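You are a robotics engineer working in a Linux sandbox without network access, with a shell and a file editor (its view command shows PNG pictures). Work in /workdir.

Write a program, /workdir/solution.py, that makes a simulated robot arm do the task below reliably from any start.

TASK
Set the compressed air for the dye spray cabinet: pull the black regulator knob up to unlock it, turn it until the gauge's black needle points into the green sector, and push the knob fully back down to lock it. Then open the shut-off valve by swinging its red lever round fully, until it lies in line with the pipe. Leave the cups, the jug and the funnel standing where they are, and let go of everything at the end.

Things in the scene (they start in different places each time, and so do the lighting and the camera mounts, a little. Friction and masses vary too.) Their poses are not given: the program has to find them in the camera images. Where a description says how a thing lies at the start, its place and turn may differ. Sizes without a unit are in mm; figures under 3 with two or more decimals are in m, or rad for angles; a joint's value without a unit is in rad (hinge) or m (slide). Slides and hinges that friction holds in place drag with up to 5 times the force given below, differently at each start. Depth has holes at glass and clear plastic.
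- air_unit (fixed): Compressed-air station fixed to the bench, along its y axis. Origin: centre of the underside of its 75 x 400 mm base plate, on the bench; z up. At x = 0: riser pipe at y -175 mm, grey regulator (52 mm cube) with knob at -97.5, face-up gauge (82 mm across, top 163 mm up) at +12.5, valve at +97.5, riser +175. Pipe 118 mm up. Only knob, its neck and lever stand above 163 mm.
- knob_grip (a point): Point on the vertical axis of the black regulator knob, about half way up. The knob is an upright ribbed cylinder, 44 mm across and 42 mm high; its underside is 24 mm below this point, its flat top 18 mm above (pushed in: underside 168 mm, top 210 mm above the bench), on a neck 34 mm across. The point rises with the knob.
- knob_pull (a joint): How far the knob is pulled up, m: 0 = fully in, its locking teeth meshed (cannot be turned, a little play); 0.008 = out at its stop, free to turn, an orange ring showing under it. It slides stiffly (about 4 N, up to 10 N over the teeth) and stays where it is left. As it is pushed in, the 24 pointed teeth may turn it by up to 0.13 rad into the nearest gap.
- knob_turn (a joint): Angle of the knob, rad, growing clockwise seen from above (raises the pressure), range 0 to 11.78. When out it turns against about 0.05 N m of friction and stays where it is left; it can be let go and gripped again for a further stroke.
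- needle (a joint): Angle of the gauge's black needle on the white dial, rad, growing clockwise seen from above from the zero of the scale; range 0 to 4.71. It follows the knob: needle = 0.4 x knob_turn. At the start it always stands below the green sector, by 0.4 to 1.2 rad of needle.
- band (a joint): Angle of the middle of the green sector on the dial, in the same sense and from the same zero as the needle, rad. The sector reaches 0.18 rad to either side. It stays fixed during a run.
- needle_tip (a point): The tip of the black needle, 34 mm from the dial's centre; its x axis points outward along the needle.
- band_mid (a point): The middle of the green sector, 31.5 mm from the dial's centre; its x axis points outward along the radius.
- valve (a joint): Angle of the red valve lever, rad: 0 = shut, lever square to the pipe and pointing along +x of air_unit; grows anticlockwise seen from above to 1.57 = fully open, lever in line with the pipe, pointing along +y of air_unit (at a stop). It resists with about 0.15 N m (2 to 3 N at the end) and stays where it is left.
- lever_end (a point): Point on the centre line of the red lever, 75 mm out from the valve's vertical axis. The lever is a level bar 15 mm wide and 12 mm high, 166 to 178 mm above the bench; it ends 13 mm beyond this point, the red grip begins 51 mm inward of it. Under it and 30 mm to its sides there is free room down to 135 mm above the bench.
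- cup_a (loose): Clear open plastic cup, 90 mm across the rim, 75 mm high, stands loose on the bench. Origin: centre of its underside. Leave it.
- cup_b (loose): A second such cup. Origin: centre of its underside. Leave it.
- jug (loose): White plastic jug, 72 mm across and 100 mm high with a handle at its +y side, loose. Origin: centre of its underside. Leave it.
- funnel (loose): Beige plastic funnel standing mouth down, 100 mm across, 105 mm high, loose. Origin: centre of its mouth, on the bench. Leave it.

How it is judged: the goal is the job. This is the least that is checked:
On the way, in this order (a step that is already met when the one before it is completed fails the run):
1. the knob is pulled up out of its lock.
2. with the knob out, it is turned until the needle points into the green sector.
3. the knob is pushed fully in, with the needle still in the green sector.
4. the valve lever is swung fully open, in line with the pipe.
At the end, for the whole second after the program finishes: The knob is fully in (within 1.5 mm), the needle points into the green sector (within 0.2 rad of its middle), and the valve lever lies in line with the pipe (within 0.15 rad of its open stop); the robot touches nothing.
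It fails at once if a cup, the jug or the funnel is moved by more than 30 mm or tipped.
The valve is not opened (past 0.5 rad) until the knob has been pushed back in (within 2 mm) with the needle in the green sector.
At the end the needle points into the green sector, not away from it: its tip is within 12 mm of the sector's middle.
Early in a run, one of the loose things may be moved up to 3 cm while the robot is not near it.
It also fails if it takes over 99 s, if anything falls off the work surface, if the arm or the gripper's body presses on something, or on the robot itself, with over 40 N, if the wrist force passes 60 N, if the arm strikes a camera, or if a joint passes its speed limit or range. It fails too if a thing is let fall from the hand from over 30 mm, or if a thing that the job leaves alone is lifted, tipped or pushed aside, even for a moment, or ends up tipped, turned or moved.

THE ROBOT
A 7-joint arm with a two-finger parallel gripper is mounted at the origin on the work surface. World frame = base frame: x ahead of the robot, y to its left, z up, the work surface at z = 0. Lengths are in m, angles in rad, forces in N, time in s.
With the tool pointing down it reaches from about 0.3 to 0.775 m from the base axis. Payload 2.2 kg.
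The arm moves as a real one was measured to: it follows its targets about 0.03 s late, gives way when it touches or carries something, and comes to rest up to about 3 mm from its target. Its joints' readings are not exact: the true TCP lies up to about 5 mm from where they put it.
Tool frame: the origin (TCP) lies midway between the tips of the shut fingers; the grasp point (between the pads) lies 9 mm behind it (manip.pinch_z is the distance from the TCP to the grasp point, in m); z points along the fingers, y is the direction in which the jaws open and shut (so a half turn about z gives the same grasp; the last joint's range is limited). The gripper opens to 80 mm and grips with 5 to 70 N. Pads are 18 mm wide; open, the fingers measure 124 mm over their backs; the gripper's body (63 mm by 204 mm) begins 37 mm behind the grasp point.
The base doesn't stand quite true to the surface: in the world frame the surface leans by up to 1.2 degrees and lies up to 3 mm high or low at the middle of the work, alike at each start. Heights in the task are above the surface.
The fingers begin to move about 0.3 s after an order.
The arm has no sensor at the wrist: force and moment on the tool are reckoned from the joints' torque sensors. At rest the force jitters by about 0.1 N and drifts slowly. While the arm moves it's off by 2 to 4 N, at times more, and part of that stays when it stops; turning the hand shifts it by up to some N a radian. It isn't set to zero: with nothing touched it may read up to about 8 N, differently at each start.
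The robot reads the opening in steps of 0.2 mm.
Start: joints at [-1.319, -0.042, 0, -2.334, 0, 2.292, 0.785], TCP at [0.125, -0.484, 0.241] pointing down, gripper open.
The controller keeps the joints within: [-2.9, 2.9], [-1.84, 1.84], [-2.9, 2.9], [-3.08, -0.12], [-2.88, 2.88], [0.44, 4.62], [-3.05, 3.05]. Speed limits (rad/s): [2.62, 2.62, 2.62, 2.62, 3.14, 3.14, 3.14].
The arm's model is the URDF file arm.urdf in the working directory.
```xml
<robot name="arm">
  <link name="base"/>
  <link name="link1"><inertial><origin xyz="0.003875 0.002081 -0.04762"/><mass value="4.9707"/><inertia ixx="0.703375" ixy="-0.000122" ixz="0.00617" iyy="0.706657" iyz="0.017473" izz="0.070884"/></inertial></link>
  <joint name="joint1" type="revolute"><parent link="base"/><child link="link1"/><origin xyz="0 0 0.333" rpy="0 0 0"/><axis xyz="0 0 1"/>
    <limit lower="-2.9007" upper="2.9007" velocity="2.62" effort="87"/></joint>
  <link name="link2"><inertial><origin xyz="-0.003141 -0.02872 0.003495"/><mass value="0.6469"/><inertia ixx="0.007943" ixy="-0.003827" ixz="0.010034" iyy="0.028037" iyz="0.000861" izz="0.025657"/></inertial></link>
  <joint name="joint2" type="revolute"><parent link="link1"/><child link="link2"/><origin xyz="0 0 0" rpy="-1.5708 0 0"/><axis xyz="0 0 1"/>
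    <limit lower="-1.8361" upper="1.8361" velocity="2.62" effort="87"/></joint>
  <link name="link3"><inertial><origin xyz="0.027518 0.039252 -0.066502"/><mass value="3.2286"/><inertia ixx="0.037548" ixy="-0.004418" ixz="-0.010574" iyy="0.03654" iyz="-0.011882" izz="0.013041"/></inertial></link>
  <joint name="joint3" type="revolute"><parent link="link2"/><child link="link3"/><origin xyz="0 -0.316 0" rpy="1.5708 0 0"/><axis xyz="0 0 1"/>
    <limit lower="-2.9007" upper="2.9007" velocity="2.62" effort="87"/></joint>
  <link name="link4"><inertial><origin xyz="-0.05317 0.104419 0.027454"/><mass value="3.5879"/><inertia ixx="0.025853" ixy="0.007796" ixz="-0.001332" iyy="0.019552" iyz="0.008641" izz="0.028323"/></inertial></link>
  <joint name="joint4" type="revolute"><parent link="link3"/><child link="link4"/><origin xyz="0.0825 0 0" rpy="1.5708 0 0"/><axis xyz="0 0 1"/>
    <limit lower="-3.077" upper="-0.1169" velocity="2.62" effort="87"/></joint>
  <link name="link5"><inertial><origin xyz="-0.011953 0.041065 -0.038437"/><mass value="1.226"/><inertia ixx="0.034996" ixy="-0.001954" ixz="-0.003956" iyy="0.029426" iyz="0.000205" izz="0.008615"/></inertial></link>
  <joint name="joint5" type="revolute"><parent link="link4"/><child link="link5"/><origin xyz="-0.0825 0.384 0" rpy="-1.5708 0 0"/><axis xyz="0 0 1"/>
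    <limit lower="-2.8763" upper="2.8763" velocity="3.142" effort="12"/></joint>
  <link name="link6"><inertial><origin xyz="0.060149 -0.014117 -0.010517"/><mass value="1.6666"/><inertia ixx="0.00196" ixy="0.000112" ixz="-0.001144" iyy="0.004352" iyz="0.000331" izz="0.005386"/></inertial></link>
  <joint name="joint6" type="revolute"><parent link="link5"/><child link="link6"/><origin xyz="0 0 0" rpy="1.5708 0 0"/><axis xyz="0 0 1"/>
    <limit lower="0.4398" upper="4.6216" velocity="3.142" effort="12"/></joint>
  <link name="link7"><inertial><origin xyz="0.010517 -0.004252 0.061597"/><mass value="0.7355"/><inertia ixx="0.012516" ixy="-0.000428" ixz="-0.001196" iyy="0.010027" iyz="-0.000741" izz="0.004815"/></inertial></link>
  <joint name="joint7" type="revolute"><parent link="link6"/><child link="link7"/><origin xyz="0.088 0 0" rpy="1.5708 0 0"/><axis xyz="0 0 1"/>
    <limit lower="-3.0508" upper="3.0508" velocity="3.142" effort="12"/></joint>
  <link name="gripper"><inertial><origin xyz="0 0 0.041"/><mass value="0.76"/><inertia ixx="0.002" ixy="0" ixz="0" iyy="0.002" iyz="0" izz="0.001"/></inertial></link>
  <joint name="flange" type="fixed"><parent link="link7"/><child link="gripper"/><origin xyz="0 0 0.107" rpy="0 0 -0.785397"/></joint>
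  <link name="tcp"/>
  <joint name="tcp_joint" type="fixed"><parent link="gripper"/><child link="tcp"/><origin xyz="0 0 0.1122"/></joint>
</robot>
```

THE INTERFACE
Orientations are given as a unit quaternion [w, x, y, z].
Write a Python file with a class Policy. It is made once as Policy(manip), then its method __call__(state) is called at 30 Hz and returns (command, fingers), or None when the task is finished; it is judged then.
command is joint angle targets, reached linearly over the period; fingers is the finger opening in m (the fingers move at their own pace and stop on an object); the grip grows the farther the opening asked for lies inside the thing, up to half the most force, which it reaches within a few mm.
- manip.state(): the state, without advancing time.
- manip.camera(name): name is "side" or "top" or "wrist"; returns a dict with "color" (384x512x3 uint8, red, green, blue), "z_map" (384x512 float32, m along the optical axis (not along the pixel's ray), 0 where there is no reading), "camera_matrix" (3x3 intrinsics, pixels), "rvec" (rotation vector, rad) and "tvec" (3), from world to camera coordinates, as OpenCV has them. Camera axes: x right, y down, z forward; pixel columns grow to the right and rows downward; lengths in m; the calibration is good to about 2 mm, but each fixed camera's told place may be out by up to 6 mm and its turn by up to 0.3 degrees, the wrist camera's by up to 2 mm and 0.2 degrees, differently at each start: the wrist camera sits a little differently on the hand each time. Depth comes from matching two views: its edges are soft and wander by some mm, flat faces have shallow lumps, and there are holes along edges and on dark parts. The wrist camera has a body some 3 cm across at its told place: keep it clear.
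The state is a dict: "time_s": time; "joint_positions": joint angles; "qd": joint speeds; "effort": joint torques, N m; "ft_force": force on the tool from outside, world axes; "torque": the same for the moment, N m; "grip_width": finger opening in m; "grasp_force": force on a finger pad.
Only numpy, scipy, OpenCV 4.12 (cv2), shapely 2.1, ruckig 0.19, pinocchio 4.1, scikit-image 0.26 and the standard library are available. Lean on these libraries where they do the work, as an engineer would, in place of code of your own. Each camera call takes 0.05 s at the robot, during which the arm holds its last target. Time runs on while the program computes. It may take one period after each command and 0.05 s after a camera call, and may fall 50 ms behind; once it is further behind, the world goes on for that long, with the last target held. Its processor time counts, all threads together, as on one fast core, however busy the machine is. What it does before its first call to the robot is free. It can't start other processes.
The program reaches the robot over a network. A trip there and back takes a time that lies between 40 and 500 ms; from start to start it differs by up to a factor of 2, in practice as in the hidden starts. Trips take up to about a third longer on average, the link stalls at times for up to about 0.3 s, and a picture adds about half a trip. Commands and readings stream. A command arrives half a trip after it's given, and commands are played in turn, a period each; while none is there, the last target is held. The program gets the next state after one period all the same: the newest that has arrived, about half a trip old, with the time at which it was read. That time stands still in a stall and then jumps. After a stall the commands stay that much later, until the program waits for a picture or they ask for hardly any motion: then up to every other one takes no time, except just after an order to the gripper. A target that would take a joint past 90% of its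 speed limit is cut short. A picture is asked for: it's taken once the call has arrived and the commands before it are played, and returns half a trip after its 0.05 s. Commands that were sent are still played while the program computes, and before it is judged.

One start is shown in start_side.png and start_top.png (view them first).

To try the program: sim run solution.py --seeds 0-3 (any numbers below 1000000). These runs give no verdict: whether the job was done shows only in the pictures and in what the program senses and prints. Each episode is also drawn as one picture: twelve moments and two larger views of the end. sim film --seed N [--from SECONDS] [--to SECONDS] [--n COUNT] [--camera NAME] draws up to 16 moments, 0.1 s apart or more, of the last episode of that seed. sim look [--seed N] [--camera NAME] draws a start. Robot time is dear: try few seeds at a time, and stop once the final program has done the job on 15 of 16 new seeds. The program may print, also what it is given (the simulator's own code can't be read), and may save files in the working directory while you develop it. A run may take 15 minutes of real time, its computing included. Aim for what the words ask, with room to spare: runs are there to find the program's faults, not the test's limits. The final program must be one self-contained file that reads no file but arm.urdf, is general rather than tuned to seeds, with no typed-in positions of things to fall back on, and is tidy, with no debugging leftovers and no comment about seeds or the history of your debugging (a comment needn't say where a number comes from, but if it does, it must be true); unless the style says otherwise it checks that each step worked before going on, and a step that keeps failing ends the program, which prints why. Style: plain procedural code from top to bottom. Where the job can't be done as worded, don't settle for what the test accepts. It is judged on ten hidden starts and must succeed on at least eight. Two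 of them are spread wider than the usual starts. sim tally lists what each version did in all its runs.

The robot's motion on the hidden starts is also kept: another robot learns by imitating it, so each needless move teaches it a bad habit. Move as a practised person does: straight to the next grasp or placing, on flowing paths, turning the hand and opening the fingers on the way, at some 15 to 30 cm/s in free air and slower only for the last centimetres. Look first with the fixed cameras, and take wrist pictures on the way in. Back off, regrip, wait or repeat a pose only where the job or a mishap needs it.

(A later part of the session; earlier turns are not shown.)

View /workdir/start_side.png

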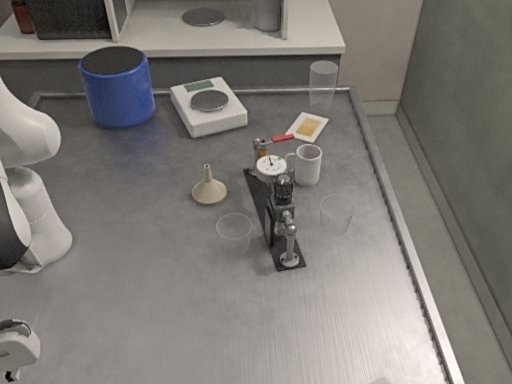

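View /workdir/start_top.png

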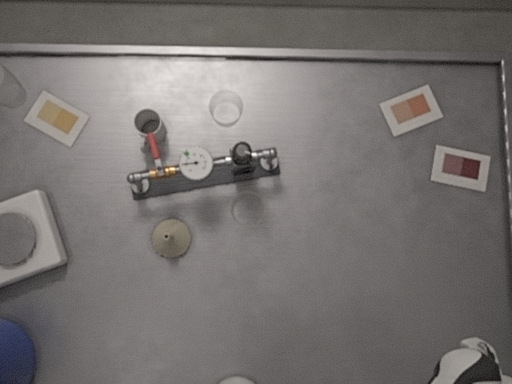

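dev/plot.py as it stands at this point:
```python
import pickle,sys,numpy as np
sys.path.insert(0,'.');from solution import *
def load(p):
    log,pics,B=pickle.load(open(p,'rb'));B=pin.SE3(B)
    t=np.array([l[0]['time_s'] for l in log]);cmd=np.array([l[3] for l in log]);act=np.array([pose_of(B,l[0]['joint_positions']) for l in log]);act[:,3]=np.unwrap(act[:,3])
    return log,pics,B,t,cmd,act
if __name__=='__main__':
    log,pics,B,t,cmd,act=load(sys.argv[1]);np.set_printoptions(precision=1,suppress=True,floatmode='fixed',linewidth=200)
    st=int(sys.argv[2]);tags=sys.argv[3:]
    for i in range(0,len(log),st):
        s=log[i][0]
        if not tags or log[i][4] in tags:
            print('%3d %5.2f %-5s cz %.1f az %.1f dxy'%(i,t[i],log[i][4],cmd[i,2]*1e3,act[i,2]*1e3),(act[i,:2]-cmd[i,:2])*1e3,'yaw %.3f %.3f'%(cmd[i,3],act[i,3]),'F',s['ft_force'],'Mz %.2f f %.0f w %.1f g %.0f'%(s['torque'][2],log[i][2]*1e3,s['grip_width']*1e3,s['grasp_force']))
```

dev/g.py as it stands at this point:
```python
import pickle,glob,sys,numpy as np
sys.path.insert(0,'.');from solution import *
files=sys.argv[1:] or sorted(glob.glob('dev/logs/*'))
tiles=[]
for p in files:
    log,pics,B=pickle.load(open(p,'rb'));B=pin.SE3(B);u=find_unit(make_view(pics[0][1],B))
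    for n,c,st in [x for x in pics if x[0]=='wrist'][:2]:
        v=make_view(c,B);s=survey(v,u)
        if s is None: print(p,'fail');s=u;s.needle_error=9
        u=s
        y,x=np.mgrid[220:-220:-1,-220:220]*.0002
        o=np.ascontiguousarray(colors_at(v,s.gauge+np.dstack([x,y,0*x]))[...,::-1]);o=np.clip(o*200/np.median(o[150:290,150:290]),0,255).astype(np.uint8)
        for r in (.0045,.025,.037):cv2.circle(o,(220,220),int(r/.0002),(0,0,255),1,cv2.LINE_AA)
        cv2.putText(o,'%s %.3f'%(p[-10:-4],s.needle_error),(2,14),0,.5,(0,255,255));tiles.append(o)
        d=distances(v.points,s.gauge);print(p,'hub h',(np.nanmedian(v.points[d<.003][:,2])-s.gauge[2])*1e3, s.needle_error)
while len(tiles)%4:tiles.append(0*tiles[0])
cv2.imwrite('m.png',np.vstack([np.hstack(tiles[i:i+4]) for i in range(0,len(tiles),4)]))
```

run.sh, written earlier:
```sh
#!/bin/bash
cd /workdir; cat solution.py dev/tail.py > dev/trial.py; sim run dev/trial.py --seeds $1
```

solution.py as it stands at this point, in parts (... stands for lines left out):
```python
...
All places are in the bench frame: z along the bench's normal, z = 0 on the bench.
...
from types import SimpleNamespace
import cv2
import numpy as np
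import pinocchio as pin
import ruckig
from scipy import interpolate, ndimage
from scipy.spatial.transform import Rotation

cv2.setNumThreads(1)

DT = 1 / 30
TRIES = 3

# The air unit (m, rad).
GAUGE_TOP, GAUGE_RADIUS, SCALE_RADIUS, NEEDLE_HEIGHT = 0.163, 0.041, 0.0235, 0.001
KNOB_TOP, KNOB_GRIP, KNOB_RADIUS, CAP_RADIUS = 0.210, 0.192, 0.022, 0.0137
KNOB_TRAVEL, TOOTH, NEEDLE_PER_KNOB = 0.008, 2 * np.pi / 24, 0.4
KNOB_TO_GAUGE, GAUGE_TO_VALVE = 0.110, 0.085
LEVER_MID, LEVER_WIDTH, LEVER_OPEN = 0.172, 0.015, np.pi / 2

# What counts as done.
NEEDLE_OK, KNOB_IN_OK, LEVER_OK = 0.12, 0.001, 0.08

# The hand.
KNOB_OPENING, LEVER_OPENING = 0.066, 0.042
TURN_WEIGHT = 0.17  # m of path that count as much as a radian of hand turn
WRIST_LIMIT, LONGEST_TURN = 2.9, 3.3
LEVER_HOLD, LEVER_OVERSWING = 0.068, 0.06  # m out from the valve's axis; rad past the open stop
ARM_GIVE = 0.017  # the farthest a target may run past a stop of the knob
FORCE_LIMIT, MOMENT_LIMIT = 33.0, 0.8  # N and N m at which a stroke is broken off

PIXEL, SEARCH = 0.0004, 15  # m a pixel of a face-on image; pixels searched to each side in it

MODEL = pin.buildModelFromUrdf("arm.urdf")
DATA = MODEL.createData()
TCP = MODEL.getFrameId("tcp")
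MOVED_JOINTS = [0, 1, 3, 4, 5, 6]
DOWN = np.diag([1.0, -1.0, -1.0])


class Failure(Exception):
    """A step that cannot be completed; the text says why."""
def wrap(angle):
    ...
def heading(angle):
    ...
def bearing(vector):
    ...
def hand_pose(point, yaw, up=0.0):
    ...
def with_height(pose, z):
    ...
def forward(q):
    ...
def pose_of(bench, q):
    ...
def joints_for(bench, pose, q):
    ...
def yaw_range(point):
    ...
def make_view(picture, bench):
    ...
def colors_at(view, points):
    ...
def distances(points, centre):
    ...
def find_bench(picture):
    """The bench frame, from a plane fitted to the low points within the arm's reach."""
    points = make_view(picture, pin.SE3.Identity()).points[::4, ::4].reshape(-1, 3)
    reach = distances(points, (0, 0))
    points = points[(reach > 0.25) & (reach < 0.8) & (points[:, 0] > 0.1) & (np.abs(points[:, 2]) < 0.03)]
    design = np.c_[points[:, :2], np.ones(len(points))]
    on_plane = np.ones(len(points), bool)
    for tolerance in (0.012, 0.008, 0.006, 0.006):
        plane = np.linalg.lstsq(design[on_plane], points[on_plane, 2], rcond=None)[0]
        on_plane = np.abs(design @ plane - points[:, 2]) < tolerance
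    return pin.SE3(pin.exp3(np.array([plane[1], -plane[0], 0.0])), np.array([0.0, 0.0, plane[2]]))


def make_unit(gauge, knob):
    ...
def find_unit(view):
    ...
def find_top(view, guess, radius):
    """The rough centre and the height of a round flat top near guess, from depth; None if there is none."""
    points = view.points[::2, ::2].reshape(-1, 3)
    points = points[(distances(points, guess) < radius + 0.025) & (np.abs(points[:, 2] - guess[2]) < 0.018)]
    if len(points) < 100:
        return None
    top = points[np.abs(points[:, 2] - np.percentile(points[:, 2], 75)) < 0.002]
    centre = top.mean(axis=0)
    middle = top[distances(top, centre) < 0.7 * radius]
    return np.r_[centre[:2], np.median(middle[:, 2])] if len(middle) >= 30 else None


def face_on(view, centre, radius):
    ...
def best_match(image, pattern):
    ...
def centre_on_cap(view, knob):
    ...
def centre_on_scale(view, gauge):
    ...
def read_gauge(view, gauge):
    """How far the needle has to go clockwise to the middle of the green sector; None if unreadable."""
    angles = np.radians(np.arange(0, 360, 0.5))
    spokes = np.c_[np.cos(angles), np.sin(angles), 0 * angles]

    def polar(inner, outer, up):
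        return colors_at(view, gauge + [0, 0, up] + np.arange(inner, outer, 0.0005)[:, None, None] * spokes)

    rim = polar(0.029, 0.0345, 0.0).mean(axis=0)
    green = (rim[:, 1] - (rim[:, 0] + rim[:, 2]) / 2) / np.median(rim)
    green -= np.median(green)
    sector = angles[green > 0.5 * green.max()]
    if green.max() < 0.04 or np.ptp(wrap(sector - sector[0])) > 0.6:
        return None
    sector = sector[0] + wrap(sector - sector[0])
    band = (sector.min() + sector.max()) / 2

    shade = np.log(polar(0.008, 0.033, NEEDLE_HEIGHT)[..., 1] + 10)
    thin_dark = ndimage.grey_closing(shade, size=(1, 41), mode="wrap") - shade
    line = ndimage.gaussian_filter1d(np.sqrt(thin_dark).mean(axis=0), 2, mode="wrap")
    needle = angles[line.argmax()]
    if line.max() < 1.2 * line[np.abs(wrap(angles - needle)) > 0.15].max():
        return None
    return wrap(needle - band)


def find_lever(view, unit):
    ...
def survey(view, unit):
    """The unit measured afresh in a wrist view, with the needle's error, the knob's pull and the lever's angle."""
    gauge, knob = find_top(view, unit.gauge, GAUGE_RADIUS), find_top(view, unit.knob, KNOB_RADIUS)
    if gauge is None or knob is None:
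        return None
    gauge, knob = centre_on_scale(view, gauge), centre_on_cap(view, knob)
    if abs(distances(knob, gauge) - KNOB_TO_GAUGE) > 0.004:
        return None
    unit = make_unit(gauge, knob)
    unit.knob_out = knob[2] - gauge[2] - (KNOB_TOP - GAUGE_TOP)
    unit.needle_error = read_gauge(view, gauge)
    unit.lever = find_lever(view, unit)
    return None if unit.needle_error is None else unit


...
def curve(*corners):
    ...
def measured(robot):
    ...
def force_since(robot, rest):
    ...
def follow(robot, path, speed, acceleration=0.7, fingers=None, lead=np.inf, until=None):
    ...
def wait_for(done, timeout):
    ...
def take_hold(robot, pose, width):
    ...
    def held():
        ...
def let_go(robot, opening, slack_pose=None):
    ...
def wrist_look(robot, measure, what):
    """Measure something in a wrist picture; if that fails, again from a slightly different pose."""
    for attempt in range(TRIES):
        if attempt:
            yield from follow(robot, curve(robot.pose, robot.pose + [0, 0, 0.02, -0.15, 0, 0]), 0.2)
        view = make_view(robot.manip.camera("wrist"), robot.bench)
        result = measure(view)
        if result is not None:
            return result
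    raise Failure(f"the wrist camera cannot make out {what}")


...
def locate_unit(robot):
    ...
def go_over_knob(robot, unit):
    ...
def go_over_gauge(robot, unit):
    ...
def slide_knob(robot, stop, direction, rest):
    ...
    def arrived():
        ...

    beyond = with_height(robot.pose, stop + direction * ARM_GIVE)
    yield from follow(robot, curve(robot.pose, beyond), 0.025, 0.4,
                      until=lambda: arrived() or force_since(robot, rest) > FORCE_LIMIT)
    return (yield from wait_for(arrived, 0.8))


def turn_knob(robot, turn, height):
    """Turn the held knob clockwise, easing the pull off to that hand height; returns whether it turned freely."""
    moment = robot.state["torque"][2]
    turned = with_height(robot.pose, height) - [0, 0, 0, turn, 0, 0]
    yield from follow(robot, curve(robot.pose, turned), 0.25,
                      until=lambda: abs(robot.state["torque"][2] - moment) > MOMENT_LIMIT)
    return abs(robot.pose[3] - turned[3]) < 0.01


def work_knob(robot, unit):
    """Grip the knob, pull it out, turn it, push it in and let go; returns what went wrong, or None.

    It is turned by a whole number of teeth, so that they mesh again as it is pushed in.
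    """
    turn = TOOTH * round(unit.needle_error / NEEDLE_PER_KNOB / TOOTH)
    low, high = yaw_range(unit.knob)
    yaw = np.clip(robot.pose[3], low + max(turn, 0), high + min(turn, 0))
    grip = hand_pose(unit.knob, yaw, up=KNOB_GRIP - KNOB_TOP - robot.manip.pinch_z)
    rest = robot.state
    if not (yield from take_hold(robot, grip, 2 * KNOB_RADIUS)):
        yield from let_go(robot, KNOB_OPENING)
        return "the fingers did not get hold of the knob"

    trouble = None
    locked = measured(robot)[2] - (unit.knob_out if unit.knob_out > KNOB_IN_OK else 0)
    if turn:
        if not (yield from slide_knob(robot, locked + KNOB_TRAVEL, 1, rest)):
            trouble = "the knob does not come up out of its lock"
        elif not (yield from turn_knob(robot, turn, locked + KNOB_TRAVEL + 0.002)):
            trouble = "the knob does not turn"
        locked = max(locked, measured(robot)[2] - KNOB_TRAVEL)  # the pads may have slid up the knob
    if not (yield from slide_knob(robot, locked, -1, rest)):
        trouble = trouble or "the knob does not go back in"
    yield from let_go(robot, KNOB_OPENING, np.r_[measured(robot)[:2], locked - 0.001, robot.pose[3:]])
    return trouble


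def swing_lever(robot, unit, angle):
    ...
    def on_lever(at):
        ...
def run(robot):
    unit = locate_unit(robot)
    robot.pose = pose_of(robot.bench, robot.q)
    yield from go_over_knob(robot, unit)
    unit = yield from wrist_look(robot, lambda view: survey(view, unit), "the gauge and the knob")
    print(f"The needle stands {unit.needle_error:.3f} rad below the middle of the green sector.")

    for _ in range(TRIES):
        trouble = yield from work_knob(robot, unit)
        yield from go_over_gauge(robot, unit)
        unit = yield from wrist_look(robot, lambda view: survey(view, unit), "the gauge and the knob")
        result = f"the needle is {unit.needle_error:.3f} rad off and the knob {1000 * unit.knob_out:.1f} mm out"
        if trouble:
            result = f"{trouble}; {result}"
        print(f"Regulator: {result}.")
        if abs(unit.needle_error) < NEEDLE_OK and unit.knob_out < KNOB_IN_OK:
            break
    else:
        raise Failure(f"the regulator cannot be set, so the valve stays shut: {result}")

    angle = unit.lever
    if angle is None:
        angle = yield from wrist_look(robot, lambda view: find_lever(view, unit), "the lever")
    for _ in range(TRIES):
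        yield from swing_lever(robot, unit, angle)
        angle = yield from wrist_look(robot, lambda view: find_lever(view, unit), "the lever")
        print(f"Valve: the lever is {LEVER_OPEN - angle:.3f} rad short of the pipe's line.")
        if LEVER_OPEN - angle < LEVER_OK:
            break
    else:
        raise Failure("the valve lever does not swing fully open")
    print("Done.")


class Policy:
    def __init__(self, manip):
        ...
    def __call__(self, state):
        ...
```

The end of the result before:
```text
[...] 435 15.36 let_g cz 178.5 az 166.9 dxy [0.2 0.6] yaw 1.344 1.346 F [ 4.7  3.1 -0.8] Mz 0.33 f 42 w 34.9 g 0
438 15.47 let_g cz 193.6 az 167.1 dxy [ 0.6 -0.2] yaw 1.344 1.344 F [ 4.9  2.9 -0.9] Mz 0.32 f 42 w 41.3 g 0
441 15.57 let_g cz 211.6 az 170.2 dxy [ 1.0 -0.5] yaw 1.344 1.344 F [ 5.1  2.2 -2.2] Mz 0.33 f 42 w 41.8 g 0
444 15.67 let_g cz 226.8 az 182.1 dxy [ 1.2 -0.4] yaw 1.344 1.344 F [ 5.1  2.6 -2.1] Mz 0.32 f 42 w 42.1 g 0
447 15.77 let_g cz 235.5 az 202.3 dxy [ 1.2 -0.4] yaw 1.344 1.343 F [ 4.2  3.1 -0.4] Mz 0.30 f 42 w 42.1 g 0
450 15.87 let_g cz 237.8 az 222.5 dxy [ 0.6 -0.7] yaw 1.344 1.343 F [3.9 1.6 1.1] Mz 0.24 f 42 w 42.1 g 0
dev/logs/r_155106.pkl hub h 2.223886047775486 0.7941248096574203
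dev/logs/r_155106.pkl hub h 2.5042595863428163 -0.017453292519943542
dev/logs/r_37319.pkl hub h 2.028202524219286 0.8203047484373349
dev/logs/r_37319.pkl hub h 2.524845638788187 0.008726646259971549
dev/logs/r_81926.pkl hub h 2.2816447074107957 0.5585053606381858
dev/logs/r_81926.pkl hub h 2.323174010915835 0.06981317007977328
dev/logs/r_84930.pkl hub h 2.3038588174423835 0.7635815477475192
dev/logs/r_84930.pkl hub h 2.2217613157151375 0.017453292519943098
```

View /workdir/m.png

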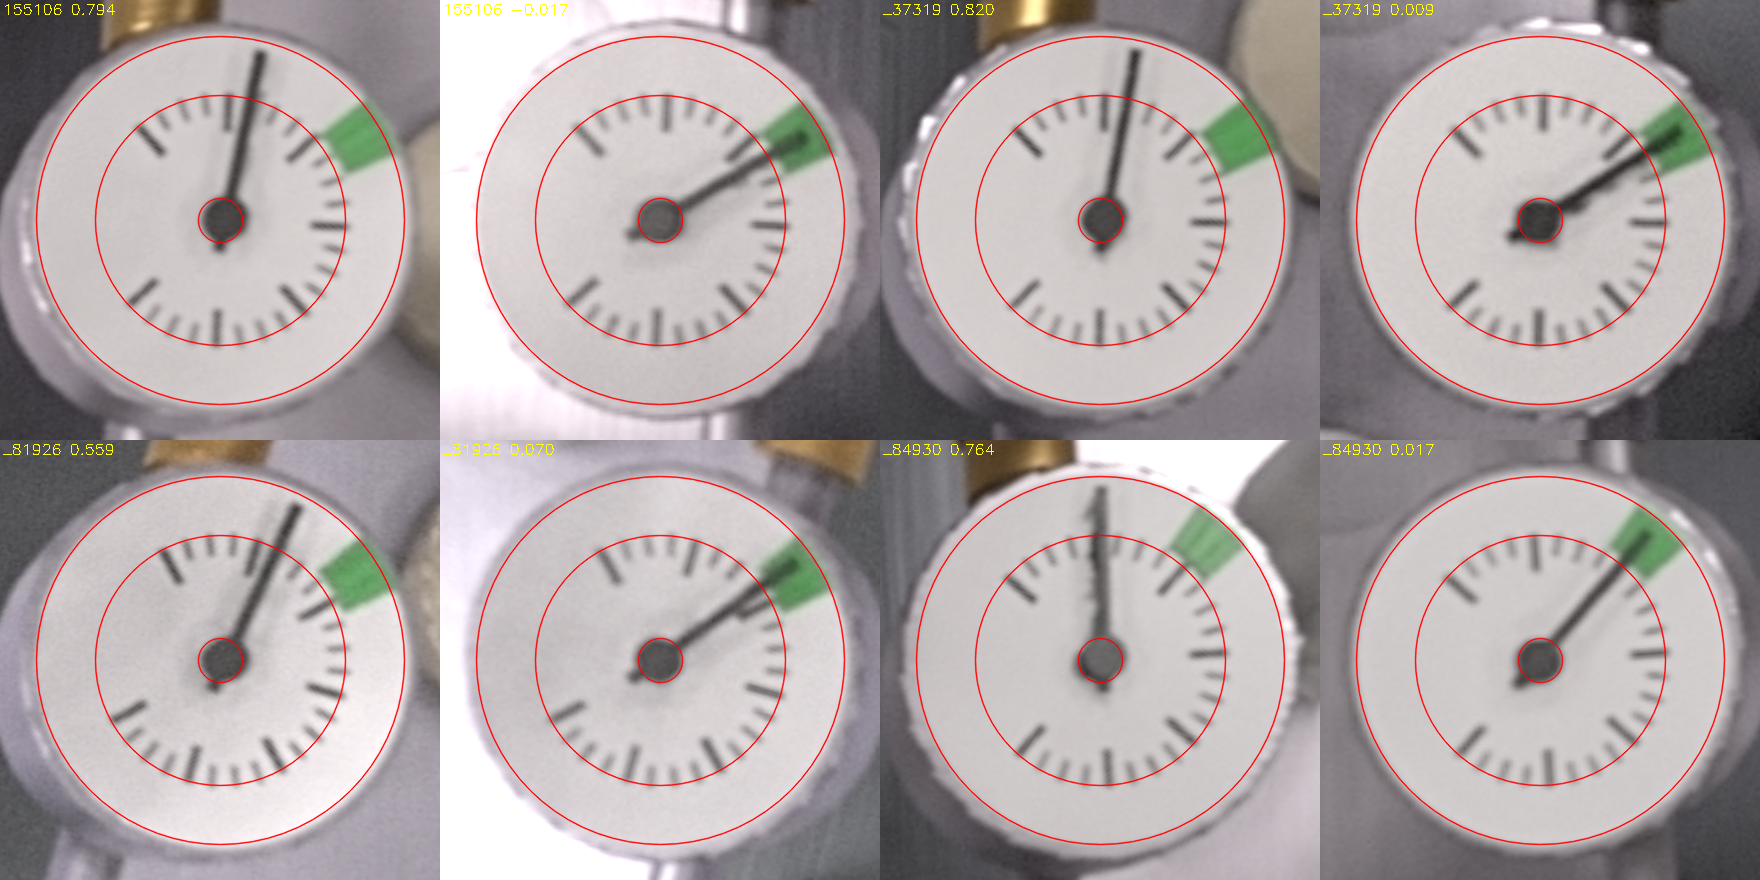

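```bash
cd /workdir; cat > dev/e.py <<'E'
import glob,sys;sys.path.insert(0,'dev');from plot import *
np.set_printoptions(precision=2,suppress=True,linewidth=200)
for p in sorted(glob.glob('dev/logs/*')):
    log,pics,B,t,cmd,act=load(p);k=[l[0] for l in log if l[4]=='turn_']
    e=np.array([s['effort'][6] for s in k]);m=np.array([s['torque'][2] for s in k])
    print(p,'eff7',(e-e[0]).min().round(2),(e-e[0]).max().round(2),'Mz',(m-m[0]).min().round(2),(m-m[0]).max().round(2))
    if len(sys.argv)>1:print((e-e[0])[::3])
E
python3 dev/e.py v
```

```text
dev/logs/r_155106.pkl eff7 -0.63 0.46 Mz -0.57 0.12
[ 0.   -0.02  0.12  0.46  0.21  0.19  0.05 -0.03 -0.18 -0.25 -0.46 -0.63 -0.37 -0.45 -0.43 -0.33 -0.3  -0.46 -0.43 -0.39]
dev/logs/r_37319.pkl eff7 -0.03 0.79 Mz -0.09 0.85
[ 0.   -0.01  0.13  0.47  0.31  0.3   0.36  0.23  0.61  0.61  0.41  0.26  0.52  0.65  0.79  0.53  0.1   0.01  0.14]
dev/logs/r_81926.pkl eff7 -0.26 0.46 Mz -0.16 0.1
[ 0.    0.02 -0.05  0.45  0.3   0.29  0.19  0.   -0.   -0.    0.03  0.03 -0.16 -0.18]
dev/logs/r_84930.pkl eff7 -0.92 1.03 Mz -0.15 0.17
[ 0.    0.01  0.03  0.51  0.37  0.35  0.2   0.1   0.11  0.15  0.13  0.12  0.05  0.05  0.08  0.08  1.03 -0.23]
```

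```bash
cd /workdir; python3 - <<'E'
s=open('solution.py').read()
s=s.replace("33.0, 0.8  #","36.0, 1.3  #").replace("lead=0.48","lead=0.4")
a=s.index("# The air unit (m, rad).");b=s.index("MODEL = pin")
s=s[:a]+'''# The air unit (m, rad).
GAUGE_TOP, GAUGE_RADIUS = 0.163, 0.041
SCALE_RADIUS, NEEDLE_HEIGHT = 0.0235, 0.001  # the ring of marks on the dial; the needle above the dial
KNOB_TOP, KNOB_GRIP, KNOB_RADIUS, CAP_RADIUS = 0.210, 0.192, 0.022, 0.0137
KNOB_TRAVEL, TOOTH, NEEDLE_PER_KNOB = 0.008, 2 * np.pi / 24, 0.4
KNOB_TO_GAUGE, GAUGE_TO_VALVE = 0.110, 0.085
LEVER_MID, LEVER_WIDTH, LEVER_OPEN = 0.172, 0.015, np.pi / 2

# What counts as done: needle off the sector's middle (rad), knob out (m), lever short of open (rad).
NEEDLE_OK, KNOB_IN_OK, LEVER_OK = 0.12, 0.001, 0.08

# The hand.
KNOB_OPENING, LEVER_OPENING = 0.066, 0.042
TURN_WEIGHT = 0.17  # m of path that count as much as a radian of hand turn
WRIST_LIMIT, LONGEST_TURN = 2.9, 3.3  # rad: the last joint's range used; the knob turn to leave room for
LEVER_HOLD, LEVER_OVERSWING = 0.068, 0.06  # m out from the valve's axis; rad past the open stop
ARM_GIVE = 0.017  # m that a target may run past a stop of the knob
FORCE_LIMIT, MOMENT_LIMIT = 36.0, 1.3  # N and N m at which a stroke is broken off

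# Face-on images: m a pixel; pixels searched to each side.
PIXEL, SEARCH = 0.0004, 15

'''+s[b:]
s=s.replace('''        view = make_view(robot.manip.camera("wrist"), robot.bench)
        result = measure(view)
''','''        result = measure(make_view(robot.manip.camera("wrist"), robot.bench))
''')
open('solution.py','w').write(s)
E
cat > dev/k.py <<'E'
import sys,itertools;sys.path.insert(0,'.');from solution import *
import solution as S
lim=np.array([2.62]*4+[3.14]*3);worst=0;bad=[];n=0
for x,y,yaw,err in itertools.product((.4,.55,.68),(-.25,0,.25),(-.7,0,.7),(.4,1.3)):
    g=np.array([x,y,.163]);u=make_unit(g,g-.11*heading(yaw+np.pi/2)+[0,0,.047]);u.needle_error=err;u.knob_out=0
    q=np.array([-1.319,-.042,0,-2.334,0,2.292,.785]);r=SimpleNamespace(manip=SimpleNamespace(pinch_z=.0088),bench=pin.SE3.Identity(),q=q,fingers=.08);r.pose=pose_of(r.bench,q)
    def upd():
        w=r.fingers+.012 if round(r.fingers,3) in(.032,.003) else r.fingers
        r.state=dict(joint_positions=r.q,ft_force=np.zeros(3),torque=np.zeros(3),grasp_force=35*(w!=r.fingers),grip_width=w)
    upd();n+=1
    try:
        for gen in (lambda:go_over_knob(r,u),lambda:work_knob(r,u),lambda:go_over_gauge(r,u),lambda:swing_lever(r,u,.05)):
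            for _ in gen():
                worst=max(worst,(abs(r.q-q)/DT/lim).max());q=r.q;upd()
    except Failure as f:bad.append((x,y,yaw,err,str(f)))
print(n,worst,*bad,sep='\n')
E
python3 dev/k.py; mv dev/logs/* dev/old; dev/run.sh 100-107
```

```text
54
1.4683591911098155
(0.68, -0.25, -0.7, 0.4, 'the arm cannot reach the pose [ 0.76  -0.239  0.238 -0.663]')
(0.68, -0.25, -0.7, 1.3, 'the arm cannot reach the pose [ 0.76  -0.239  0.238 -0.663]')
(0.68, -0.25, 0.7, 0.4, 'the arm cannot reach the pose [ 0.715 -0.327  0.296  3.039]')
(0.68, -0.25, 0.7, 1.3, 'the arm cannot reach the pose [ 0.715 -0.327  0.296  3.039]')
(0.68, 0.25, -0.7, 0.4, 'the arm cannot reach the pose [ 0.755  0.259  0.243 -0.665]')
(0.68, 0.25, -0.7, 1.3, 'the arm cannot reach the pose [ 0.755  0.259  0.243 -0.665]')
(0.68, 0.25, 0, 0.4, 'the arm cannot reach the pose [0.734 0.31  0.238 0.037]')
(0.68, 0.25, 0, 1.3, 'the arm cannot reach the pose [0.734 0.31  0.238 0.037]')
seed 100: ran (17.33 s)
  peaks (forces smoothed over 0.04 s; joint_speed as a share of its limit): {'wrist_N': 29.38, 'joint_speed': 0.5}
  printed:
    The needle stands 0.707 rad below the middle of the green sector.
    Regulator: the needle is -0.022 rad off and the knob 0.1 mm out.
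    Valve: the lever is 0.034 rad short of the pipe's line.
    Done.
    dev/logs/r_85211.pkl end t 15.6417
seed 101: ran (24.43 s)
  peaks (forces smoothed over 0.04 s; joint_speed as a share of its limit): {'wrist_N': 23.48, 'joint_speed': 0.53}
  printed:
    The needle stands 0.790 rad below the middle of the green sector.
    Regulator: the knob does not turn; the needle is 0.284 rad off and the knob -0.7 mm out.
    Regulator: the needle is -0.026 rad off and the knob -0.7 mm out.
    Valve: the lever is 0.040 rad short of the pipe's line.
    Done.
    dev/logs/r_143231.pkl end t 22.7833
seed 102: ran (17.22 s)
  peaks (forces smoothed over 0.04 s; joint_speed as a share of its limit): {'wrist_N': 19.32, 'joint_speed': 0.47}
  printed:
    The needle stands 0.798 rad below the middle of the green sector.
    Regulator: the needle is -0.022 rad off and the knob 0.5 mm out.
    Valve: the lever is 0.025 rad short of the pipe's line.
    Done.
    dev/logs/r_40224.pkl end t 15.6083
seed 103: ran (16.62 s)
  peaks (forces smoothed over 0.04 s; joint_speed as a share of its limit): {'wrist_N': 24.31, 'joint_speed': 0.55}
  printed:
    The needle stands 0.436 rad below the middle of the green sector.
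    Regulator: the needle is 0.048 rad off and the knob 0.1 mm out.
    Valve: the lever is 0.038 rad short of the pipe's line.
    Done.
    dev/logs/r_113858.pkl end t 15.0083
seed 104: ran (16.57 s)
  peaks (forces smoothed over 0.04 s; joint_speed as a share of its limit): {'wrist_N': 24.68, 'joint_speed': 0.54}
  printed:
    The needle stands 0.515 rad below the middle of the green sector.
    Regulator: the needle is 0.009 rad off and the knob -0.3 mm out.
    Valve: the lever is 0.010 rad short of the pipe's line.
    Done.
    dev/logs/r_95373.pkl end t 15.0
seed 105: ran (18.25 s)
  peaks (forces smoothed over 0.04 s; joint_speed as a share of its limit): {'wrist_N': 26.09, 'joint_speed': 0.47}
  printed:
    The needle stands 0.921 rad below the middle of the green sector.
    Regulator: the needle is -0.026 rad off and the knob -0.1 mm out.
    Valve: the lever is 0.047 rad short of the pipe's line.
    Done.
    dev/logs/r_190886.pkl end t 16.5333
seed 106: ran (17.49 s)
  peaks (forces smoothed over 0.04 s; joint_speed as a share of its limit): {'wrist_N': 22.98, 'joint_speed': 0.51}
  printed:
    The needle stands 0.620 rad below the middle of the green sector.
    Regulator: the needle is -0.004 rad off and the knob -0.9 mm out.
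    Valve: the lever is 0.008 rad short of the pipe's line.
    Done.
    dev/logs/r_239635.pkl end t 15.8583
seed 107: ran (17.57 s)
  peaks (forces smoothed over 0.04 s; joint_speed as a share of its limit): {'wrist_N': 17.55, 'joint_speed': 0.48}
  printed:
    The needle stands 0.764 rad below the middle of the green sector.
    Regulator: the knob does not turn; the needle is 0.061 rad off and the knob -1.5 mm out.
    Valve: the lever is 0.029 rad short of the pipe's line.
    Done.
    dev/logs/r_154044.pkl end t 15.8917
seed 100 drawn, picture: /workdir/pics/film_20_100.png
seed 101 drawn, picture: /workdir/pics/film_20_101.png
seed 102 drawn, picture: /workdir/pics/film_20_102.png
seed 103 drawn, picture: /workdir/pics/film_20_103.png
seed 104 drawn, picture: /workdir/pics/film_20_104.png
seed 105 drawn, picture: /workdir/pics/film_20_105.png
seed 106 drawn, picture: /workdir/pics/film_20_106.png
seed 107 drawn, picture: /workdir/pics/film_20_107.png
8 run
```

```bash
cd /workdir; python3 dev/e.py v; python3 dev/plot.py dev/logs/r_143231.pkl 3 turn_ | head -22
cat > dev/h.py <<'E'
import glob,sys;sys.path.insert(0,'dev');from plot import *
np.set_printoptions(precision=2,suppress=True,linewidth=200)
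for p in sorted(glob.glob('dev/logs/*')+glob.glob('dev/old/*')):
    log,pics,B,t,cmd,act=load(p);u=find_unit(make_view(pics[0][1],B));o=[];u0=u
    for n,c,st in pics[1:-1]:
        v=make_view(c,B);u=survey(v,u);o+=[u.knob_out*1e3,u.knob[2]*1e3,u.gauge[2]*1e3,distances(u.knob,u.gauge)*1e3]
    z=[act[i,2] for i in range(len(log)) if log[i][4]=='slide'];lg=[act[i,2] for i in range(len(log)) if log[i][4]=='let_g' and log[i][0]['grip_width']>.043 and log[i][0]['grasp_force']>20]
    print(p[-10:],u0.gauge[:2],round(u0.yaw,2),np.array(o),'travel',np.array([max(z)-z[0],min(lg)-z[0]])*1e3 if z else '')
E
python3 dev/h.py; python3 dev/g.py >/dev/null; python3 -c "
import cv2;i=cv2.imread('m.png');cv2.imwrite('m.png',cv2.resize(i,None,fx=.7,fy=.7,interpolation=cv2.INTER_AREA))"
```

View /workdir/m.png

```text
dev/logs/r_113858.pkl eff7 -0.47 0.48 Mz -0.39 0.16
[ 0.   -0.02  0.15  0.44  0.22  0.2   0.01 -0.02 -0.06  0.01 -0.42 -0.38]
dev/logs/r_143231.pkl eff7 -2.21 0.43 Mz -2.08 0.08
[ 0.    0.03  0.08  0.43  0.15 -0.14 -0.82 -1.06 -1.15 -1.37 -1.47 -1.51 -2.21 -1.87 -1.42 -1.46 -1.43 -1.13 -1.08 -1.16 -0.97 -1.23 -1.08 -0.51 -0.62]
dev/logs/r_154044.pkl eff7 -1.58 0.43 Mz -1.55 0.18
[ 0.   -0.   -0.    0.39  0.43  0.2  -0.07 -0.24 -0.39 -0.49 -0.53 -1.02 -1.18 -1.18 -1.49 -1.15 -1.35 -1.19]
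dev/logs/r_190886.pkl eff7 -1.25 0.49 Mz -1.15 0.2
[ 0.   -0.02 -0.04  0.3   0.42  0.06 -0.09 -0.19 -0.47 -0.18 -0.26 -0.37 -0.98 -0.89 -1.   -1.24 -1.05 -1.25 -1.16 -1.04 -0.97]
dev/logs/r_239635.pkl eff7 0.0 0.73 Mz -0.0 0.77
[0.   0.05 0.16 0.45 0.39 0.19 0.38 0.17 0.31 0.31 0.38 0.46 0.42 0.69 0.45 0.73]
dev/logs/r_40224.pkl eff7 -0.17 0.43 Mz -0.09 0.09
[ 0.    0.03  0.14  0.37  0.3   0.2   0.13  0.02  0.01 -0.03 -0.02 -0.02 -0.04 -0.04 -0.09 -0.06 -0.09 -0.17 -0.13 -0.02]
dev/logs/r_85211.pkl eff7 0.0 0.47 Mz -0.01 0.29
[0.   0.01 0.04 0.42 0.36 0.29 0.25 0.08 0.18 0.17 0.13 0.21 0.23 0.23 0.24 0.19 0.08 0.21]
dev/logs/r_95373.pkl eff7 -0.17 0.45 Mz -0.17 0.23
[ 0.   -0.03  0.24  0.38  0.45  0.38  0.18  0.06  0.09  0.06  0.05 -0.03 -0.12 -0.14]
174  6.31 turn_ cz 209.7 az 196.0 dxy [ 0.2 -0.7] yaw 2.560 2.563 F [ 12.2 -11.3 -23.5] Mz -0.13 f 32 w 43.5 g 35
177  6.40 turn_ cz 209.5 az 196.0 dxy [ 0.2 -0.7] yaw 2.524 2.563 F [ 12.4 -11.4 -23.7] Mz -0.16 f 32 w 43.5 g 35
180  6.50 turn_ cz 209.0 az 196.0 dxy [ 0.2 -0.7] yaw 2.446 2.561 F [ 12.2 -11.4 -23.4] Mz -0.07 f 32 w 43.5 g 35
183  6.60 turn_ cz 208.3 az 196.0 dxy [ 0.2 -0.8] yaw 2.329 2.530 F [ 12.5 -11.7 -22.8] Mz -0.22 f 32 w 43.5 g 35
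186  6.71 turn_ cz 207.4 az 196.0 dxy [ 0.1 -0.9] yaw 2.185 2.449 F [ 12.6 -11.0 -22.1] Mz -0.51 f 32 w 43.5 g 35
189  6.79 turn_ cz 206.6 az 195.9 dxy [-0.0 -1.1] yaw 2.038 2.353 F [ 11.6 -10.4 -21.8] Mz -0.84 f 32 w 43.5 g 35
192  6.91 turn_ cz 205.7 az 195.8 dxy [-0.2 -1.3] yaw 1.891 2.187 F [  9.4 -13.1 -19.1] Mz -0.95 f 32 w 43.5 g 35
195  7.00 turn_ cz 204.8 az 195.8 dxy [-0.4 -1.4] yaw 1.744 2.052 F [  7.6 -12.0 -16.9] Mz -1.17 f 32 w 43.5 g 35
198  7.09 turn_ cz 203.9 az 195.8 dxy [-0.7 -1.5] yaw 1.597 1.917 F [  6.4 -11.9 -14.9] Mz -1.42 f 32 w 43.5 g 35
201  7.21 turn_ cz 203.1 az 195.7 dxy [-0.9 -1.6] yaw 1.455 1.746 F [  4.1 -12.7 -13.9] Mz -1.57 f 32 w 43.5 g 35
204  7.31 turn_ cz 202.4 az 195.7 dxy [-1.2 -1.6] yaw 1.344 1.599 F [  2.0 -12.2 -13.0] Mz -1.70 f 32 w 43.5 g 35
207  7.41 turn_ cz 202.0 az 195.6 dxy [-1.5 -1.6] yaw 1.275 1.457 F [  1.6 -12.7 -10.4] Mz -2.09 f 32 w 43.5 g 35
210  7.49 turn_ cz 201.8 az 195.6 dxy [-1.6 -1.6] yaw 1.246 1.361 F [  0.8 -12.5 -10.6] Mz -2.14 f 32 w 43.5 g 35
213  7.61 turn_ cz 201.8 az 195.6 dxy [-1.8 -1.6] yaw 1.242 1.275 F [ -1.4 -12.8  -9.3] Mz -2.07 f 32 w 43.5 g 35
390 13.78 turn_ cz 209.4 az 195.7 dxy [-0.3  1.4] yaw 0.073 0.079 F [  6.3  -7.4 -22.9] Mz -1.86 f 32 w 43.5 g 35
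393 13.88 turn_ cz 208.8 az 195.7 dxy [-0.3  1.4] yaw 0.037 0.079 F [  6.3  -7.5 -23.2] Mz -1.86 f 32 w 43.5 g 35
396 13.97 turn_ cz 207.6 az 195.7 dxy [-0.3  1.4] yaw -0.040 0.075 F [  6.7  -7.2 -23.2] Mz -1.71 f 32 w 43.5 g 35
399 14.07 turn_ cz 205.7 az 195.7 dxy [-0.3  1.4] yaw -0.158 0.048 F [  6.7  -6.3 -23.2] Mz -1.48 f 32 w 43.5 g 35
402 14.18 turn_ cz 203.4 az 195.6 dxy [-0.3  1.6] yaw -0.301 -0.029 F [  5.3  -6.2 -21.2] Mz -1.57 f 32 w 43.5 g 35
405 14.28 turn_ cz 201.0 az 195.5 dxy [-0.3  1.9] yaw -0.446 -0.154 F [  4.2  -3.7 -17.7] Mz -1.20 f 32 w 43.5 g 35
408 14.38 turn_ cz 199.0 az 195.4 dxy [-0.3  2.2] yaw -0.570 -0.298 F [  2.9  -4.0 -14.8] Mz -1.40 f 32 w 43.5 g 35
411 14.47 turn_ cz 197.7 az 195.3 dxy [-0.2  2.6] yaw -0.655 -0.431 F [  1.6  -3.3 -10.8] Mz -1.39 f 32 w 43.5 g 35
113858.pkl [ 0.53 -0.1 ] -0.21 [  0.05 225.62 178.57 109.88   0.12 225.53 178.41 110.  ] travel [ 8.63 -0.59]
143231.pkl [ 0.62 -0.01] 0.07 [ -0.87 214.86 168.73 111.02  -0.72 214.65 168.37 111.59  -0.7  214.71 168.41 111.47] travel [ 8.69 -1.09]
154044.pkl [ 0.62 -0.01] 0.09 [ -1.24 210.76 165.   110.83  -1.46 210.19 164.65 111.05] travel [ 8.49 -0.52]
190886.pkl [ 0.58 -0.01] 0.17 [ -0.23 216.66 169.89 110.2   -0.15 216.31 169.46 110.1 ] travel [ 8.74 -0.68]
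239635.pkl [ 0.64 -0.06] -0.07 [ -0.56 212.69 166.26 109.98  -0.87 212.18 166.05 110.32] travel [ 8.74 -0.75]
_40224.pkl [0.55 0.06] -0.15 [  0.23 199.52 152.3  110.56   0.51 199.68 152.16 110.57] travel [ 8.44 -0.51]
_85211.pkl [0.49 0.05] -0.31 [ -0.13 216.24 169.37 110.72   0.05 216.38 169.33 110.79] travel [ 8.57 -0.54]
_95373.pkl [0.5  0.03] -0.28 [ -0.58 219.09 172.67 109.99  -0.28 219.27 172.55 110.2 ] travel [ 8.55 -0.55]
155106.pkl [0.47 0.1 ] -0.05 [ -0.38 207.48 160.86 110.29  -0.57 207.4  160.97 110.49] travel [ 8.51 -0.58]
157870.pkl [ 0.62 -0.12] -0.23 [ -0.52 207.52 161.04 110.58  -0.01 207.56 160.57 110.59] travel 
_37319.pkl [0.56 0.15] -0.06 [ -0.24 212.72 165.95 110.05  -0.14 212.65 165.79 110.25] travel [ 8.45 -0.5 ]
_81926.pkl [0.59 0.12] -0.33 [ -0.05 214.39 167.44 110.16  -0.4  214.27 167.67 110.84] travel [ 8.65 -0.71]
_84930.pkl [0.49 0.04] 0.03 [ -0.38 208.8  162.18 109.99  -0.72 208.46 162.18 110.24] travel [ 8.6  -0.63]
```

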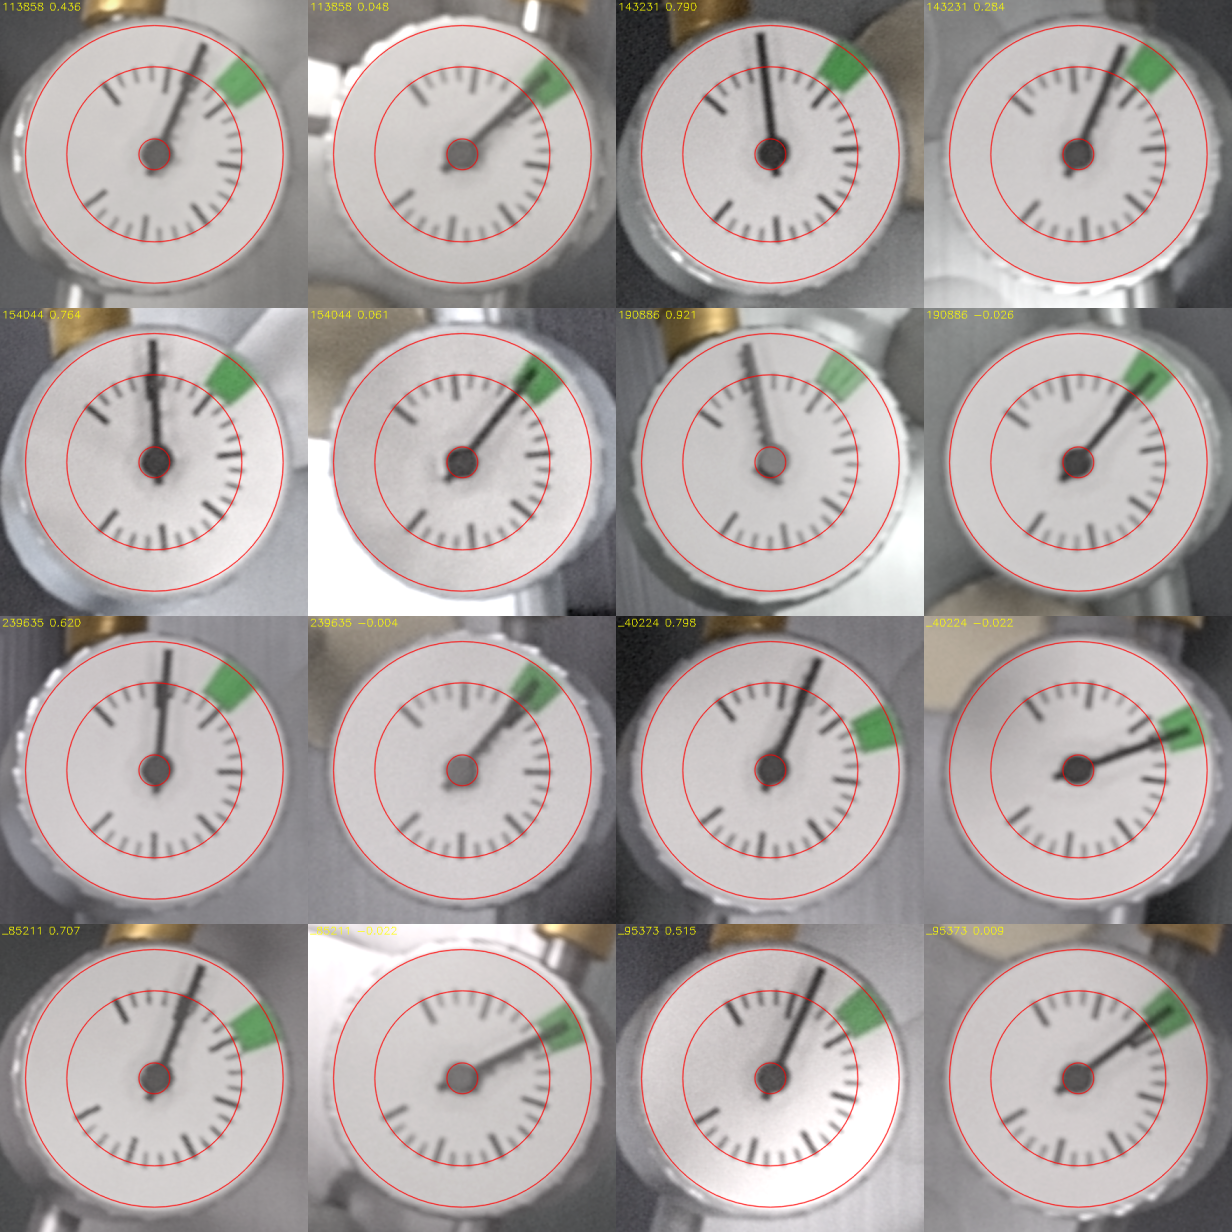

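```bash
cd /workdir; python3 - <<'E'
s=open('solution.py').read()
def rep(a,b):
    global s
    assert s.count(a)==1,a
    s=s.replace(a,b)
rep("FORCE_LIMIT, MOMENT_LIMIT = 36.0, 1.3  # N and N m at which a stroke is broken off","FORCE_LIMIT = 36.0  # N at which a stroke is broken off")
a=s.index('def turn_knob');b=s.index('def work_knob');s=s[:a]+s[b:]
rep('''        if not (yield from slide_knob(robot, locked + KNOB_TRAVEL, 1, rest)):
            trouble = "the knob does not come up out of its lock"
        elif not (yield from turn_knob(robot, turn, locked + KNOB_TRAVEL + 0.002)):
            trouble = "the knob does not turn"
''','''        if (yield from slide_knob(robot, locked + KNOB_TRAVEL, 1, rest)):
            turned = hand_pose([grip[0], grip[1], locked], yaw - turn, up=KNOB_TRAVEL + 0.002)
            yield from follow(robot, curve(robot.pose, turned), 0.25)
        else:
            trouble = "the knob does not come up out of its lock"
''')
rep("def work_knob(robot, unit):","def work_knob(robot, unit, out):")
rep('''    """Grip the knob, pull it out, turn it, push it in and let go; returns what went wrong, or None.

    It is turned by a whole number of teeth, so that they mesh again as it is pushed in.
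''','''    """Grip the knob, pull it out, turn it, push it in and let go; returns what went wrong, or None.

    out is how far it is out already. It is turned by a whole number of teeth, so that they mesh again.
''')
rep("locked = measured(robot)[2] - (unit.knob_out if unit.knob_out > KNOB_IN_OK else 0)","locked = measured(robot)[2] - out")
rep("    unit.knob_out = knob[2] - gauge[2] - (KNOB_TOP - GAUGE_TOP)\n","    unit.knob_rise = knob[2] - gauge[2]\n")
rep("with the needle's error, the knob's pull and the lever's angle","with needle error, knob height over the dial and lever angle")
rep('''    for _ in range(TRIES):
        trouble = yield from work_knob(robot, unit)
''','''    locked_rise, out = unit.knob_rise, 0.0
    for _ in range(TRIES):
        trouble = yield from work_knob(robot, unit, out)
''')
rep('''        result = f"the needle is {unit.needle_error:.3f} rad off and the knob {1000 * unit.knob_out:.1f} mm out"
''','''        out = max(unit.knob_rise - locked_rise, 0.0)
        result = f"the needle is {unit.needle_error:.3f} rad off and the knob {1000 * out:.1f} mm out"
''')
rep("and unit.knob_out < KNOB_IN_OK","and out < KNOB_IN_OK")
rep("(np.abs(points[:, 2] - guess[2]) < 0.018)]","(np.abs(points[:, 2] - guess[2]) < 0.032)]")
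rep("(np.abs(points[:, 2]) < 0.03)]","(np.abs(points[:, 2]) < 0.04)]")
rep("np.percentile(points[:, 2], 75)","np.percentile(points[:, 2], 80)")
rep("LEVER_OVERSWING = 0.068, 0.06","LEVER_OVERSWING = 0.064, 0.07")
open('solution.py','w').write(s)
E
sed -i 's/ turn_knob//' dev/tail.py; sed -i 's/work_knob(r,u)/work_knob(r,u,0)/; s/^    upd();n+=1/    upd();n+=1\n    if max(np.hypot(*(u.valve+.075*heading(yaw+a))[:2]) for a in (0,.8,1.57))>.775 or np.hypot(*u.knob[:2])>.775: continue/; s/(.4,.55,.68)/(.4,.55,.62,.66,.68)/' dev/k.py; python3 dev/k.py
cat > dev/h.py <<'E'
import glob,sys;sys.path.insert(0,'dev');from plot import *
np.set_printoptions(precision=2,suppress=True,linewidth=200)
import solution as S
src=open('solution.py').read().replace("    return wrap(needle - band)","    global DBG;DBG=[green.max(),np.ptp(sector),line.max()/line[np.abs(wrap(angles - needle)) > 0.15].max()]\n    return wrap(needle - band)")
exec(src,S.__dict__)
def margin(v,c,r):
    P=c+r*np.array([heading(a) for a in np.linspace(0,6.3,40)]);p=(P@v.to_camera.rotation.T+v.to_camera.translation)@v.matrix.T;p=p[:,:2]/p[:,2:]
    return int(min(p.min(),(np.array([511,383])-p).min()))
for p in sorted(glob.glob('dev/logs/*')+(glob.glob('dev/old/*') if len(sys.argv)<2 else [])):
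    log,pics,B,t,cmd,act=load(p);u=find_unit(make_view(pics[0][1],B));o=[];u0=u;r=[]
    for n,c,st in pics[1:3]:
        v=make_view(c,B);u=S.survey(v,u);r.append(u);o+=[np.array(S.DBG),margin(v,u.gauge,.037),margin(v,u.knob,.02)]
    print(p[-10:],(r[0].knob-u0.knob)*1e3,(r[1].knob-r[0].knob)*1e3,'out %.2f'%((r[1].knob_rise-r[0].knob_rise)*1e3),*o,'lever %.2f'%u.lever)
E
python3 dev/h.py
```

```text
90
0.5653480661975574
113858.pkl [ 3.83 -9.63 14.37] [-4.48 -1.06 -0.1 ] out 0.05 [0.3  0.33 2.43] 52 103 [0.23 0.34 1.65] 126 21 lever 0.01
143231.pkl [3.08 1.1  6.23] [-3.88 -1.72 -0.2 ] out 0.15 [0.33 0.33 2.56] 44 123 [0.31 0.34 2.82] 127 21 lever 0.10
154044.pkl [3.18 7.17 1.82] [-2.31 -2.21 -0.57] out -0.23 [0.32 0.34 2.34] 37 131 [0.29 0.33 2.71] 127 20 lever 0.10
190886.pkl [-2.96 -3.62  6.83] [-1.16 -4.42 -0.35] out 0.09 [0.21 0.33 2.33] 41 126 [0.28 0.35 3.35] 128 16 lever 0.10
239635.pkl [6.96 7.28 4.21] [-1.52 -1.17 -0.51] out -0.29 [0.3  0.33 2.32] 38 125 [0.21 0.36 2.1 ] 129 22 lever -0.03
_40224.pkl [-2.02 -2.99 -6.8 ] [-1.55 -1.11  0.16] out 0.30 [0.32 0.32 2.95] 44 136 [0.29 0.34 3.17] 129 18 lever 0.04
_85211.pkl [ 2.39 10.19  8.23] [-5.05  1.57  0.15] out 0.20 [0.29 0.33 2.54] 33 132 [0.19 0.36 2.1 ] 124 23 lever 0.11
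_95373.pkl [ 7.4   0.9  10.15] [-2.58  1.51  0.18] out 0.31 [0.25 0.34 2.58] 41 115 [0.22 0.35 2.36] 128 25 lever 0.12
155106.pkl [ 1.89  5.76 -0.73] [-2.47 -1.77 -0.08] out -0.20 [0.32 0.33 3.17] 42 134 [0.25 0.35 2.99] 128 19 lever 0.12
157870.pkl [-0.51 -1.61 -0.3 ] [-5.88  0.2   0.03] out 0.51 [0.31 0.33 2.59] 43 131 [0.26 0.35 2.63] 126 20 lever 0.12
_37319.pkl [0.74 7.14 2.88] [-0.58 -2.68 -0.06] out 0.11 [0.32 0.33 3.1 ] 34 131 [0.27 0.36 2.49] 130 17 lever 0.04
_81926.pkl [6.5  3.78 4.6 ] [-2.06 -0.7  -0.12] out -0.35 [0.31 0.34 2.3 ] 38 124 [0.29 0.33 2.17] 129 21 lever 0.05
_84930.pkl [ 1.42  6.26 -0.61] [-1.48 -1.02 -0.33] out -0.33 [0.23 0.34 2.68] 36 134 [0.29 0.35 3.1 ] 128 21 lever 0.10
```

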